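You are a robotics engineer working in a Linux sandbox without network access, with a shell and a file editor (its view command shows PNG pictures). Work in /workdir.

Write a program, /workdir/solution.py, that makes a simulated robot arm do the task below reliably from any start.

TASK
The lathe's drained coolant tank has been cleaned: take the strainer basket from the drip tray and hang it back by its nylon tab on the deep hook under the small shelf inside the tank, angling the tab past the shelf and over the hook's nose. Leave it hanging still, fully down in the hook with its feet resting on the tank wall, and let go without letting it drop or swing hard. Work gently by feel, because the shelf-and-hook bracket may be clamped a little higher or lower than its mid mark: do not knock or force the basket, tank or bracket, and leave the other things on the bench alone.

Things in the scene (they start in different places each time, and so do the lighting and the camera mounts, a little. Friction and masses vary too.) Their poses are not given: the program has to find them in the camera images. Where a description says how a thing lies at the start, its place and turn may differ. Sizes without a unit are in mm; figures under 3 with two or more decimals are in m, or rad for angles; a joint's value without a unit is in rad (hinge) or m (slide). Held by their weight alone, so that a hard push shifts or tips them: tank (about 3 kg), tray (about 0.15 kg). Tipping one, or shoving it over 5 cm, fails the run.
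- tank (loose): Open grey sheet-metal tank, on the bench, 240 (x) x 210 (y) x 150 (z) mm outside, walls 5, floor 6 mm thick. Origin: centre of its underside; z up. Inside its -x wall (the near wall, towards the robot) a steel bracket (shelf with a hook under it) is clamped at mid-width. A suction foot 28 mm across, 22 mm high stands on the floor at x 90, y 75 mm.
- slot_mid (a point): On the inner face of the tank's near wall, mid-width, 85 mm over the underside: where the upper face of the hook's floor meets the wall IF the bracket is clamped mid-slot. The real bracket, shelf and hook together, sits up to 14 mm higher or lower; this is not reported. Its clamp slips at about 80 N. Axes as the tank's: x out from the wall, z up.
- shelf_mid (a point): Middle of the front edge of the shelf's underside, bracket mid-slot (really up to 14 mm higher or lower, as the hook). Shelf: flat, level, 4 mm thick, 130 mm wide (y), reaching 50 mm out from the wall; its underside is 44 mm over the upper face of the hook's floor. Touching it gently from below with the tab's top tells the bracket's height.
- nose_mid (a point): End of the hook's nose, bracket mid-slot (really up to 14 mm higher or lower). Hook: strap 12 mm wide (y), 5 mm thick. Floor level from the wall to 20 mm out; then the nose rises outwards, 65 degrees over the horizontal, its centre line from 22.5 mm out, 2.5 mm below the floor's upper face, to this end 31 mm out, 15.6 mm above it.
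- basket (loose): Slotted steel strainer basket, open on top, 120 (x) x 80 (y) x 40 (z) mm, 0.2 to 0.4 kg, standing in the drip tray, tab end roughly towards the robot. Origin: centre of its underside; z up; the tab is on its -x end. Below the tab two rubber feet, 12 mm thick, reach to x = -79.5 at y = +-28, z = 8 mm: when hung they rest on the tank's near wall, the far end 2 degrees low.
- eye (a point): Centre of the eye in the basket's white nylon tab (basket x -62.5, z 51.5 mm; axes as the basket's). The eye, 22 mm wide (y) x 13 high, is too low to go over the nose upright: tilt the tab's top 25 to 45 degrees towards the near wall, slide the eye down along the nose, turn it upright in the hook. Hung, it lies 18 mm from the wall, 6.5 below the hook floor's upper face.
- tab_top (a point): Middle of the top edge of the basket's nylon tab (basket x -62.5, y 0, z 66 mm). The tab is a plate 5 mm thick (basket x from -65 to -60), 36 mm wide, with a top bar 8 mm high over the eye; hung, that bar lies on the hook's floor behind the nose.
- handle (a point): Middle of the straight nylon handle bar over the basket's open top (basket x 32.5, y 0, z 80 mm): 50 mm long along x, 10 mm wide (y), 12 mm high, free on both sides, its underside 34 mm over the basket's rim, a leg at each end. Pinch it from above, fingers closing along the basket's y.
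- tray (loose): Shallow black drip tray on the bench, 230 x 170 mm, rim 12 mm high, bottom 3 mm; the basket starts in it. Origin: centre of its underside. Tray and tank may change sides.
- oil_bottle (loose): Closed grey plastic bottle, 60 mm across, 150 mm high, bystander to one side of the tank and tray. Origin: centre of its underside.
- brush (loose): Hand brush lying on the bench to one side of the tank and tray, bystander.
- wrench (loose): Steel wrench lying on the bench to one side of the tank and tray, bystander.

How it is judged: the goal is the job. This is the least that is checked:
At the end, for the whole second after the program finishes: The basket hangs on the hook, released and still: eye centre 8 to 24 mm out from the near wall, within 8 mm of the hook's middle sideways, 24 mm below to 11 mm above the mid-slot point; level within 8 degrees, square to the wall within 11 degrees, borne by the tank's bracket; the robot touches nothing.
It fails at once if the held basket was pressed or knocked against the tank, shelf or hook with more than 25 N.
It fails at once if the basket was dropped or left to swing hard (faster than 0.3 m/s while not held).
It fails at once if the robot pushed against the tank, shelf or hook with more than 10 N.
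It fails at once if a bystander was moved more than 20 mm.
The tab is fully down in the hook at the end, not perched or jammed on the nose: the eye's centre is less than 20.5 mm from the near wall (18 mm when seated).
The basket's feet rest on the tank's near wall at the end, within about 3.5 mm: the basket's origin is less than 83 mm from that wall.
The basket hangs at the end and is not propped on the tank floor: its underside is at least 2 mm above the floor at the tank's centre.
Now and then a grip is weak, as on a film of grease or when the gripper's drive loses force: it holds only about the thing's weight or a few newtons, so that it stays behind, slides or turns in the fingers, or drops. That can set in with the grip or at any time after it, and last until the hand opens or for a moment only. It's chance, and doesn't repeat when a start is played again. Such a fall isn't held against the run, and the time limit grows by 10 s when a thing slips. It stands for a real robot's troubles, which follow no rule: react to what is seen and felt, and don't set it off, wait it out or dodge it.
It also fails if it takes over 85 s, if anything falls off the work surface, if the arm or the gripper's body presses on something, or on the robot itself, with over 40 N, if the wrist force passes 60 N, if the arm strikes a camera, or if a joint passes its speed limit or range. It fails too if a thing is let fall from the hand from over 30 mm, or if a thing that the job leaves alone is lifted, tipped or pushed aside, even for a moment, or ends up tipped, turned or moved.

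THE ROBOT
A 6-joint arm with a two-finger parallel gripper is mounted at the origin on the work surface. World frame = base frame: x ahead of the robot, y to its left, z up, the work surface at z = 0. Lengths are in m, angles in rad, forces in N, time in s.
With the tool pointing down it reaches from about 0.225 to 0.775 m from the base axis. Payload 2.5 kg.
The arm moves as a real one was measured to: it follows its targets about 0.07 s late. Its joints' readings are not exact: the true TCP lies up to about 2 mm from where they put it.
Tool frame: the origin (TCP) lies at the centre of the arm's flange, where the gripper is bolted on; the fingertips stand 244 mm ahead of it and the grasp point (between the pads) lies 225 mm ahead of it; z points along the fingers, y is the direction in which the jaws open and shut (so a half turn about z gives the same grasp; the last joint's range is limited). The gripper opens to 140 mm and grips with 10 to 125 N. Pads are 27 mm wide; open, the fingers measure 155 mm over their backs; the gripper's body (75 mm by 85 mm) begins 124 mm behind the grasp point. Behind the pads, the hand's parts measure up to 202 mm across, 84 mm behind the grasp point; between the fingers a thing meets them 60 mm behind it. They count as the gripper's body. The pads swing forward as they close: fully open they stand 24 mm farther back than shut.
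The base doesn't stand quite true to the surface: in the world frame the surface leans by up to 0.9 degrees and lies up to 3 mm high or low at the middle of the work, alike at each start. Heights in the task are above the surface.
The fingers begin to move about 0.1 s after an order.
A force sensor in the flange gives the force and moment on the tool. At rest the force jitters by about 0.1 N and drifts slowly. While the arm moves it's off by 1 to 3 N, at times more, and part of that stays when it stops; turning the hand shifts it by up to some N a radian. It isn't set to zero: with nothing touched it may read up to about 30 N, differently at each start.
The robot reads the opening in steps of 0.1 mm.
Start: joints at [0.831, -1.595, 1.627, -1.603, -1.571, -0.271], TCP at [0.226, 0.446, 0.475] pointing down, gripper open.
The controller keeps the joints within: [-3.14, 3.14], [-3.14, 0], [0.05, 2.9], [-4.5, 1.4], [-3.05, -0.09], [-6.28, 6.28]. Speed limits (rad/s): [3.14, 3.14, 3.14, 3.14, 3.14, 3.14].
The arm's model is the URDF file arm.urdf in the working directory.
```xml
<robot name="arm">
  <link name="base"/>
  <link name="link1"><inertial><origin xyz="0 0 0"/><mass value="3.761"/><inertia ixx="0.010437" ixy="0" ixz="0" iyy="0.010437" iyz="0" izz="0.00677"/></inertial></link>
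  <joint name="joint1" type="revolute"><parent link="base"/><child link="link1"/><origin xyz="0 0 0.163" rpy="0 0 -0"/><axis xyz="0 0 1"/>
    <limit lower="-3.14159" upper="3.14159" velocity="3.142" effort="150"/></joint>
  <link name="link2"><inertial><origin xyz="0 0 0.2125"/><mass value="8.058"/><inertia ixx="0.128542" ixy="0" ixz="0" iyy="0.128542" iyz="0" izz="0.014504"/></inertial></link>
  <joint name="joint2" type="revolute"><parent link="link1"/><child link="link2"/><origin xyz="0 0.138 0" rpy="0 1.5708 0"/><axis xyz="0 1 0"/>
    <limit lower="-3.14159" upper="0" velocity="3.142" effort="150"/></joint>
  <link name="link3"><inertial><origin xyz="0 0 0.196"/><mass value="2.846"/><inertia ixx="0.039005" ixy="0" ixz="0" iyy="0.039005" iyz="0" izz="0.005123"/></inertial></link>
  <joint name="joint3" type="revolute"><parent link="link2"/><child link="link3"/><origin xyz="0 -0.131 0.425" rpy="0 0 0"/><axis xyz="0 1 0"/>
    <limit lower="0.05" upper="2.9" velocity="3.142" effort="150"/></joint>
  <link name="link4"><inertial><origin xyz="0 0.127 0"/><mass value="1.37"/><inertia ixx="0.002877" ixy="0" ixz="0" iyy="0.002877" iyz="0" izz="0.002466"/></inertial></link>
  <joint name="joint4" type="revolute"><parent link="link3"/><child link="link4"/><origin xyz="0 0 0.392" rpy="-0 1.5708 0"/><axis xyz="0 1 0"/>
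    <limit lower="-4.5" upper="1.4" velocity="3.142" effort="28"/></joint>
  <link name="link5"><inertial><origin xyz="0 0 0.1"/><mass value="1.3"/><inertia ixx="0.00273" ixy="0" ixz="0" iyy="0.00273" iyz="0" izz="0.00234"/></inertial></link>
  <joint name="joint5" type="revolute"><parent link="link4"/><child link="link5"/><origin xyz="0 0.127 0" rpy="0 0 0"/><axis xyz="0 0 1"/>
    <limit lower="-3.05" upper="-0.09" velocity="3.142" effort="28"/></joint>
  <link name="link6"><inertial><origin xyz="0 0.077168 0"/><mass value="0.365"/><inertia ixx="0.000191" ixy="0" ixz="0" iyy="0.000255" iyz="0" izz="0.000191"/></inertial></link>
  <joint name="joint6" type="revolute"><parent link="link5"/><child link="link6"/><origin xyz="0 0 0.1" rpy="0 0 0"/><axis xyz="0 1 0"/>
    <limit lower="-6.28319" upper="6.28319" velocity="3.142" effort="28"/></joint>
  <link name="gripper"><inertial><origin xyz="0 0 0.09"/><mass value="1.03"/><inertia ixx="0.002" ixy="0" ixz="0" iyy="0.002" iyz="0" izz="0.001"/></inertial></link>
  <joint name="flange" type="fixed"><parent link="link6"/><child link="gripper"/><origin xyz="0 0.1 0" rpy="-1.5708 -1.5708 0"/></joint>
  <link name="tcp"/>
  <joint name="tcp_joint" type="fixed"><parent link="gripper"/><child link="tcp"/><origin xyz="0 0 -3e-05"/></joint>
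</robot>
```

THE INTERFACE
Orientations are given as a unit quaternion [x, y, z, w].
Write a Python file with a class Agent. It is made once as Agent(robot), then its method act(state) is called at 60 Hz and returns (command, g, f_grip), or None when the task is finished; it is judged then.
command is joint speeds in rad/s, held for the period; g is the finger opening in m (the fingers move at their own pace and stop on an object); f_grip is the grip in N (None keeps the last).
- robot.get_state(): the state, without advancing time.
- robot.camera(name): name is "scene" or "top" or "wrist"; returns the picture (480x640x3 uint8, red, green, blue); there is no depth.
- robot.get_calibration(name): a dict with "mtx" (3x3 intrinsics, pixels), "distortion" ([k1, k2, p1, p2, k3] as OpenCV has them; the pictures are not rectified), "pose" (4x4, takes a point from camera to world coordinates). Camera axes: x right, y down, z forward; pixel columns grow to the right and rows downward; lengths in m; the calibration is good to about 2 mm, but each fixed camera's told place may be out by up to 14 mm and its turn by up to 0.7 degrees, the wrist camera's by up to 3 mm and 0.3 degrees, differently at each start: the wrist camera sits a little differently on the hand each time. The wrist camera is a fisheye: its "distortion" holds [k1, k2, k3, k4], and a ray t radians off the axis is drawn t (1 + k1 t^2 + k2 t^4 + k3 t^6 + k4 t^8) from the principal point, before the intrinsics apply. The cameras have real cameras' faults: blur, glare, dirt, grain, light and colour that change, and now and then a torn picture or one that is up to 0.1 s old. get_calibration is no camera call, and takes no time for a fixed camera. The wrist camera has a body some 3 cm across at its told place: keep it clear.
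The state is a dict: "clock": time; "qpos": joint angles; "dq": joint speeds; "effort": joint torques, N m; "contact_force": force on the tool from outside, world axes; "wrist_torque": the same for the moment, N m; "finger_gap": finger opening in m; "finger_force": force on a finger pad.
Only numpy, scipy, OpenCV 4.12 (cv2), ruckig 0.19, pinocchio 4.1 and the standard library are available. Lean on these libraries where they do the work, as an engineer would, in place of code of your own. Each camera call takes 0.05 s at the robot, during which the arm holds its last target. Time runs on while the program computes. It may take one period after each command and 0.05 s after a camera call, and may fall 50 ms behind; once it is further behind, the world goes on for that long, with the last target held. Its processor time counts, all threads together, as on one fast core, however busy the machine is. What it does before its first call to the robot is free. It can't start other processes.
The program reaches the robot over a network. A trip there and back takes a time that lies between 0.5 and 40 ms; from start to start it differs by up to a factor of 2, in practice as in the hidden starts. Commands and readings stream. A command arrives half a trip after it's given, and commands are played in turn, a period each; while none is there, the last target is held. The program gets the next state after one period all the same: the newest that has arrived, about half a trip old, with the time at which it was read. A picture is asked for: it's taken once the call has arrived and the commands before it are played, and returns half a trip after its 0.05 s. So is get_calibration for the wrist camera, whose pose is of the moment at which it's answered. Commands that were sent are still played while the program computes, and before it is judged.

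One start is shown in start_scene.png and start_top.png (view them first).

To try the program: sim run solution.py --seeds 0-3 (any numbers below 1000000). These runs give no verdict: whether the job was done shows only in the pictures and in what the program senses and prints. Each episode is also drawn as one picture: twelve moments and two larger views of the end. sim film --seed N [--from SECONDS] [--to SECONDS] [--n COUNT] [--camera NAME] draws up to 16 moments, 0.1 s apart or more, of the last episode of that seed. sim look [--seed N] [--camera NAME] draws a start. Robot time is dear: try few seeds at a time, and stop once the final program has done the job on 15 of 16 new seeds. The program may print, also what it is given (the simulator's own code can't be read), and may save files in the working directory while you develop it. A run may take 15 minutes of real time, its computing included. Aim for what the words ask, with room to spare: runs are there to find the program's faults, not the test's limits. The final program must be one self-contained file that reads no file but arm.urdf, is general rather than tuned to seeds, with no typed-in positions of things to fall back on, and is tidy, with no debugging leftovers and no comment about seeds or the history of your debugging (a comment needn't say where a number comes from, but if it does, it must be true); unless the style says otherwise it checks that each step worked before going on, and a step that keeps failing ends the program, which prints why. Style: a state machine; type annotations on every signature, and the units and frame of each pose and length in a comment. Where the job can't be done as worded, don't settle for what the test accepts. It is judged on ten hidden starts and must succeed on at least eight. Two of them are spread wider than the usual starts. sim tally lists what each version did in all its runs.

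View /workdir/start_scene.png

View /workdir/start_top.png

```bash
cd /workdir; ls -la; sim --help; sim run --help; sim look --help; sim film --help; nproc; python -V
```

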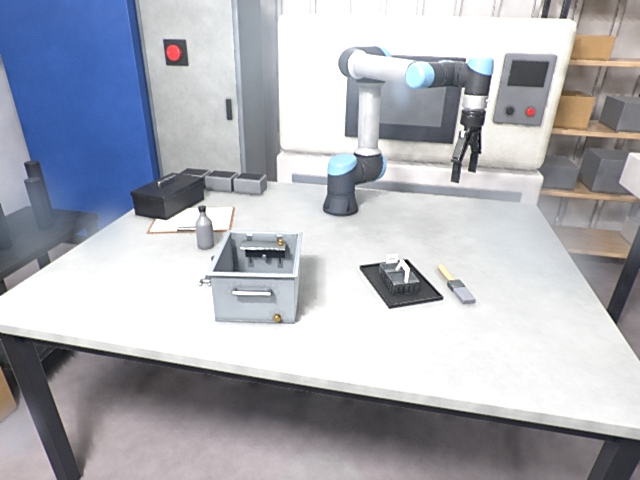

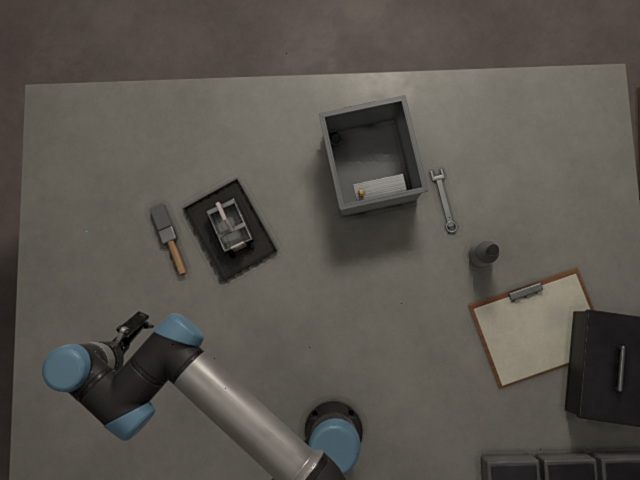

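```text
total 668
drwxr-xr-x  3 agent agent   4096 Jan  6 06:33 .
drwxr-xr-x 23 root  root    4096 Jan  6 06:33 ..
-rw-r--r--  1 agent agent   2853 Jan  1  1970 arm.urdf
drwxr-xr-x  2 agent agent   4096 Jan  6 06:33 pics
-rw-r--r--  1 agent agent 363795 Jan  1  1970 start_scene.png
-rw-r--r--  1 agent agent 302632 Jan  1  1970 start_top.png
usage: sim [-h] {run,look,film,tally} ...

positional arguments:
  {run,look,film,tally}

options:
  -h, --help            show this help message and exit
usage: sim run [-h] [--seeds SEEDS] [--film] program

positional arguments:
  program

options:
  -h, --help     show this help message and exit
  --seeds SEEDS
  --film
usage: sim look [-h] [--seed SEED] [--camera CAMERA]

options:
  -h, --help       show this help message and exit
  --seed SEED
  --camera CAMERA
usage: sim film [-h] [--seed SEED] [--from START] [--to STOP] [--n N]
                [--camera CAMERA]

options:
  -h, --help       show this help message and exit
  --seed SEED
  --from START
  --to STOP
  --n N
  --camera CAMERA
4
Python 3.13.15
```

```bash
cd /workdir; for s in 0 1 2 3 4 5; do sim look --seed $s --camera top; done; sim look --seed 0 --camera wrist; sim look --seed 1; ls -la pics; python -c "import cv2, scipy, pinocchio, ruckig; print(cv2.__version__, scipy.__version__)"; python -c "import matplotlib"; sim tally
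```

```text
picture: /workdir/pics/look_1.png
picture: /workdir/pics/look_2.png
picture: /workdir/pics/look_3.png
picture: /workdir/pics/look_4.png
picture: /workdir/pics/look_5.png
picture: /workdir/pics/look_6.png
picture: /workdir/pics/look_7.png
picture: /workdir/pics/look_8.png
total 2884
drwxr-xr-x 2 agent agent   4096 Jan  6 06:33 .
drwxr-xr-x 3 agent agent   4096 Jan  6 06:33 ..
-rw-r--r-- 1 agent agent 308012 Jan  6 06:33 look_1.png
-rw-r--r-- 1 agent agent 311867 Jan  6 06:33 look_2.png
-rw-r--r-- 1 agent agent 462340 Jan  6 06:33 look_3.png
-rw-r--r-- 1 agent agent 354655 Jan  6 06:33 look_4.png
-rw-r--r-- 1 agent agent 305054 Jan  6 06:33 look_5.png
-rw-r--r-- 1 agent agent 313834 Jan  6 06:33 look_6.png
-rw-r--r-- 1 agent agent 474178 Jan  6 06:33 look_7.png
-rw-r--r-- 1 agent agent 398207 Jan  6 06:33 look_8.png
4.12.0 1.16.1
no runs yet
Traceback (most recent call last):
  File "<string>", line 1, in <module>
    import matplotlib
ModuleNotFoundError: No module named 'matplotlib'
```

```bash
cd /workdir; python -c "
import cv2,numpy as np
I=[cv2.imread(f'pics/look_{i}.png') for i in range(1,7)]
print(I[0].shape)
cv2.imwrite('m.png',np.vstack([np.hstack(I[:3]),np.hstack(I[3:])]))"
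```

View /workdir/m.png

View /workdir/pics/look_7.png

```text
(480, 640, 3)
```

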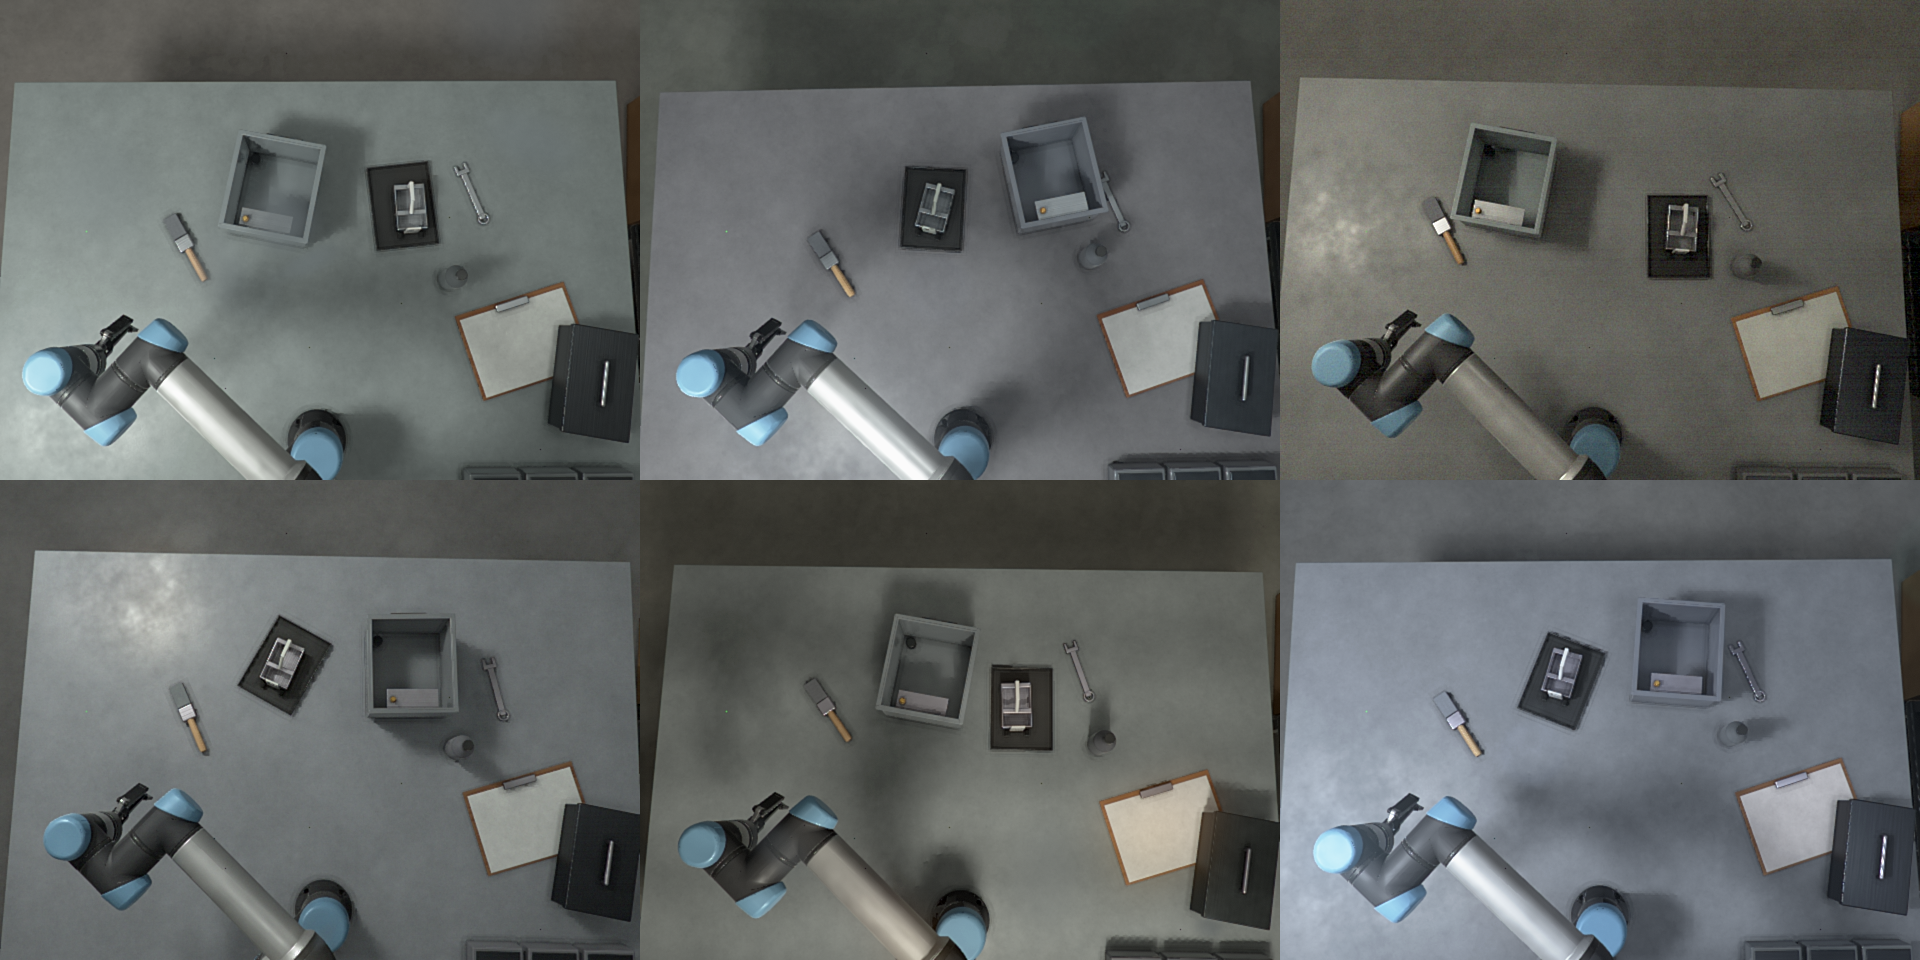

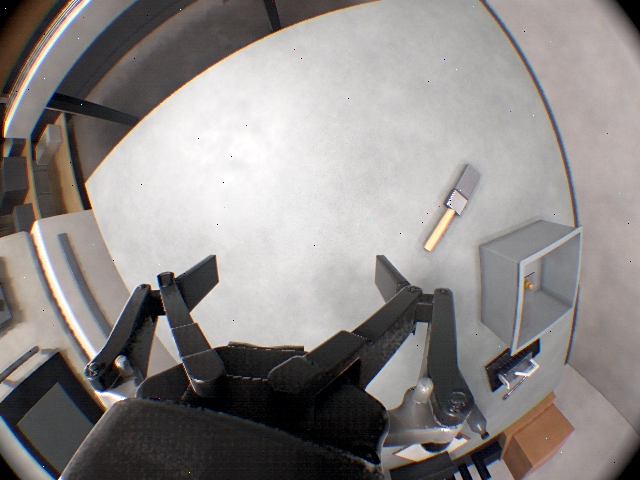

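```bash
cd /workdir; mkdir -p dev data; cat > dev/p0.py <<'E'
import numpy as np, pickle, time, pinocchio as pin
np.set_printoptions(precision=4,suppress=True)
class Agent:
    def __init__(s,robot):
        s.r=robot
    def act(s,st):
        print(st)
        m=pin.buildModelFromUrdf('arm.urdf');d=m.createData()
        pin.framesForwardKinematics(m,d,np.array(st['qpos']));T=d.oMf[m.getFrameId('tcp')].homogeneous
        print(T)
        D={}
        for n in ['top','scene','wrist']:
            c=s.r.get_calibration(n);print(n,c)
            D[n]=(s.r.camera(n),c)
        print(np.linalg.inv(T)@np.array(c['pose']))
        pickle.dump(D,open(f'data/start_{time.time_ns()}.pkl','wb'))
        return None
E
sim run dev/p0.py --seeds 0-1; ls data pics
```

```text
seed 0: ran (1.47 s)
  peaks (forces smoothed over 0.04 s; joint_speed as a share of its limit): {'wrist_N': 0.02, 'joint_speed': 0.0}
  printed:
    {'clock': 0.0, 'qpos': array([ 0.8307, -1.5945,  1.6272, -1.6035, -1.5708, -0.2713]), 'dq': array([ 0.001 , -0.001 , -0.0028, -0.0005, -0.0025,  0.0003]), 'effort': array([ -0.2397, -22.0148, -23.7433,  -2.6728,   0.0073,   0.0032]), 'contact_force': array([ 2.3008,  4.0959, -6.8399]), 'wrist_torque': array([ 0.0938, -0.1286, -0.0441]), 'finger_force': 0.0, 'finger_gap': 0.139965}
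    [[ 0.4518  0.8921 -0.      0.2259]
     [ 0.8921 -0.4518 -0.      0.4461]
     [-0.      0.     -1.      0.4751]
     [ 0.      0.      0.      1.    ]]
    top {'mtx': array([[605.6667,   0.    , 320.26  ],
           [  0.    , 605.1067, 234.06  ],
           [  0.    ,   0.    ,   1.    ]]), 'distortion': array([0., 0., 0., 0., 0.]), 'pose': array([[-0.013 , -0.9912,  0.1316,  0.3265],
           [-0.9998,  0.0113, -0.0135,  0.011 ],
           [ 0.0119, -0.1317, -0.9912,  1.6371],
           [ 0.    ,  0.    ,  0.    ,  1.    ]])}
    scene {'mtx': array([[435.06,   0.  , 317.55],
           [  0.  , 434.46, 239.66],
           [  0.  ,   0.  ,   1.  ]]), 'distortion': array([-0.0553,  0.0612, -0.0003,  0.0012, -0.0208]), 'pose': array([[-0.1803,  0.4594, -0.8697,  1.6774],
           [ 0.9836,  0.0872, -0.1578,  0.2202],
           [ 0.0033, -0.8839, -0.4676,  0.7318],
           [ 0.    ,  0.    ,  0.    ,  1.    ]])}
    wrist {'mtx': array([[247.508,   0.   , 319.156],
           [  0.   , 247.568, 237.292],
           [  0.   ,   0.   ,   1.   ]]), 'distortion': array([-0.0224,  0.0009, -0.0002, -0.0004]), 'pose': array([[ 0.8926, -0.4415, -0.0914,  0.2769],
           [-0.4509, -0.873 , -0.1859,  0.4975],
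           [ 0.0022,  0.2071, -0.9783,  0.4556],
           [ 0.    ,  0.    ,  0.    ,  1.    ]])}
    [[ 0.0011 -0.9783 -0.2071  0.0689]
     [ 1.      0.0006  0.0024  0.0223]
     [-0.0022 -0.2071  0.9783  0.0195]
     [ 0.      0.      0.      1.    ]]
seed 1: ran (1.47 s)
  peaks (forces smoothed over 0.04 s; joint_speed as a share of its limit): {'wrist_N': 0.02, 'joint_speed': 0.0}
  printed:
    {'clock': 0.0, 'qpos': array([ 0.8307, -1.5945,  1.6272, -1.6035, -1.5708, -0.2713]), 'dq': array([-0.0007,  0.0002, -0.0024,  0.0004,  0.0023,  0.0024]), 'effort': array([ -0.2379, -22.0253, -23.7393,  -2.6716,   0.0162,   0.0075]), 'contact_force': array([ 0.5198, -4.1373, -1.77  ]), 'wrist_torque': array([-0.0299,  0.0262, -0.0493]), 'finger_force': 0.0, 'finger_gap': 0.139965}
    [[ 0.4518  0.8921  0.      0.2259]
     [ 0.8921 -0.4518  0.      0.4461]
     [ 0.      0.     -1.      0.4751]
     [ 0.      0.      0.      1.    ]]
    top {'mtx': array([[605.6667,   0.    , 320.26  ],
           [  0.    , 605.1067, 234.06  ],
           [  0.    ,   0.    ,   1.    ]]), 'distortion': array([0., 0., 0., 0., 0.]), 'pose': array([[-0.0197, -0.9902,  0.1386,  0.2992],
           [-0.9998,  0.0193, -0.0043,  0.0248],
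           [ 0.0015, -0.1386, -0.9903,  1.6519],
           [ 0.    ,  0.    ,  0.    ,  1.    ]])}
    scene {'mtx': array([[435.06,   0.  , 317.55],
           [  0.  , 434.46, 239.66],
           [  0.  ,   0.  ,   1.  ]]), 'distortion': array([-0.0553,  0.0612, -0.0003,  0.0012, -0.0208]), 'pose': array([[-0.1607,  0.4493, -0.8788,  1.6832],
           [ 0.987 ,  0.0748, -0.1423,  0.2006],
           [ 0.0018, -0.8902, -0.4555,  0.686 ],
           [ 0.    ,  0.    ,  0.    ,  1.    ]])}
    wrist {'mtx': array([[247.508,   0.   , 319.156],
           [  0.   , 247.568, 237.292],
           [  0.   ,   0.   ,   1.   ]]), 'distortion': array([-0.0224,  0.0009, -0.0002, -0.0004]), 'pose': array([[ 0.8926, -0.4415, -0.0914,  0.2769],
           [-0.4509, -0.873 , -0.1859,  0.4975],
           [ 0.0022,  0.2071, -0.9783,  0.4556],
           [ 0.    ,  0.    ,  0.    ,  1.    ]])}
    [[ 0.0011 -0.9783 -0.2071  0.0689]
     [ 1.      0.0006  0.0024  0.0223]
     [-0.0022 -0.2071  0.9783  0.0195]
     [ 0.      0.      0.      1.    ]]
2 run
data:
start_1799217272295397003.pkl
start_1799217272332338629.pkl

pics:
look_1.png
look_2.png
look_3.png
look_4.png
look_5.png
look_6.png
look_7.png
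look_8.png
```

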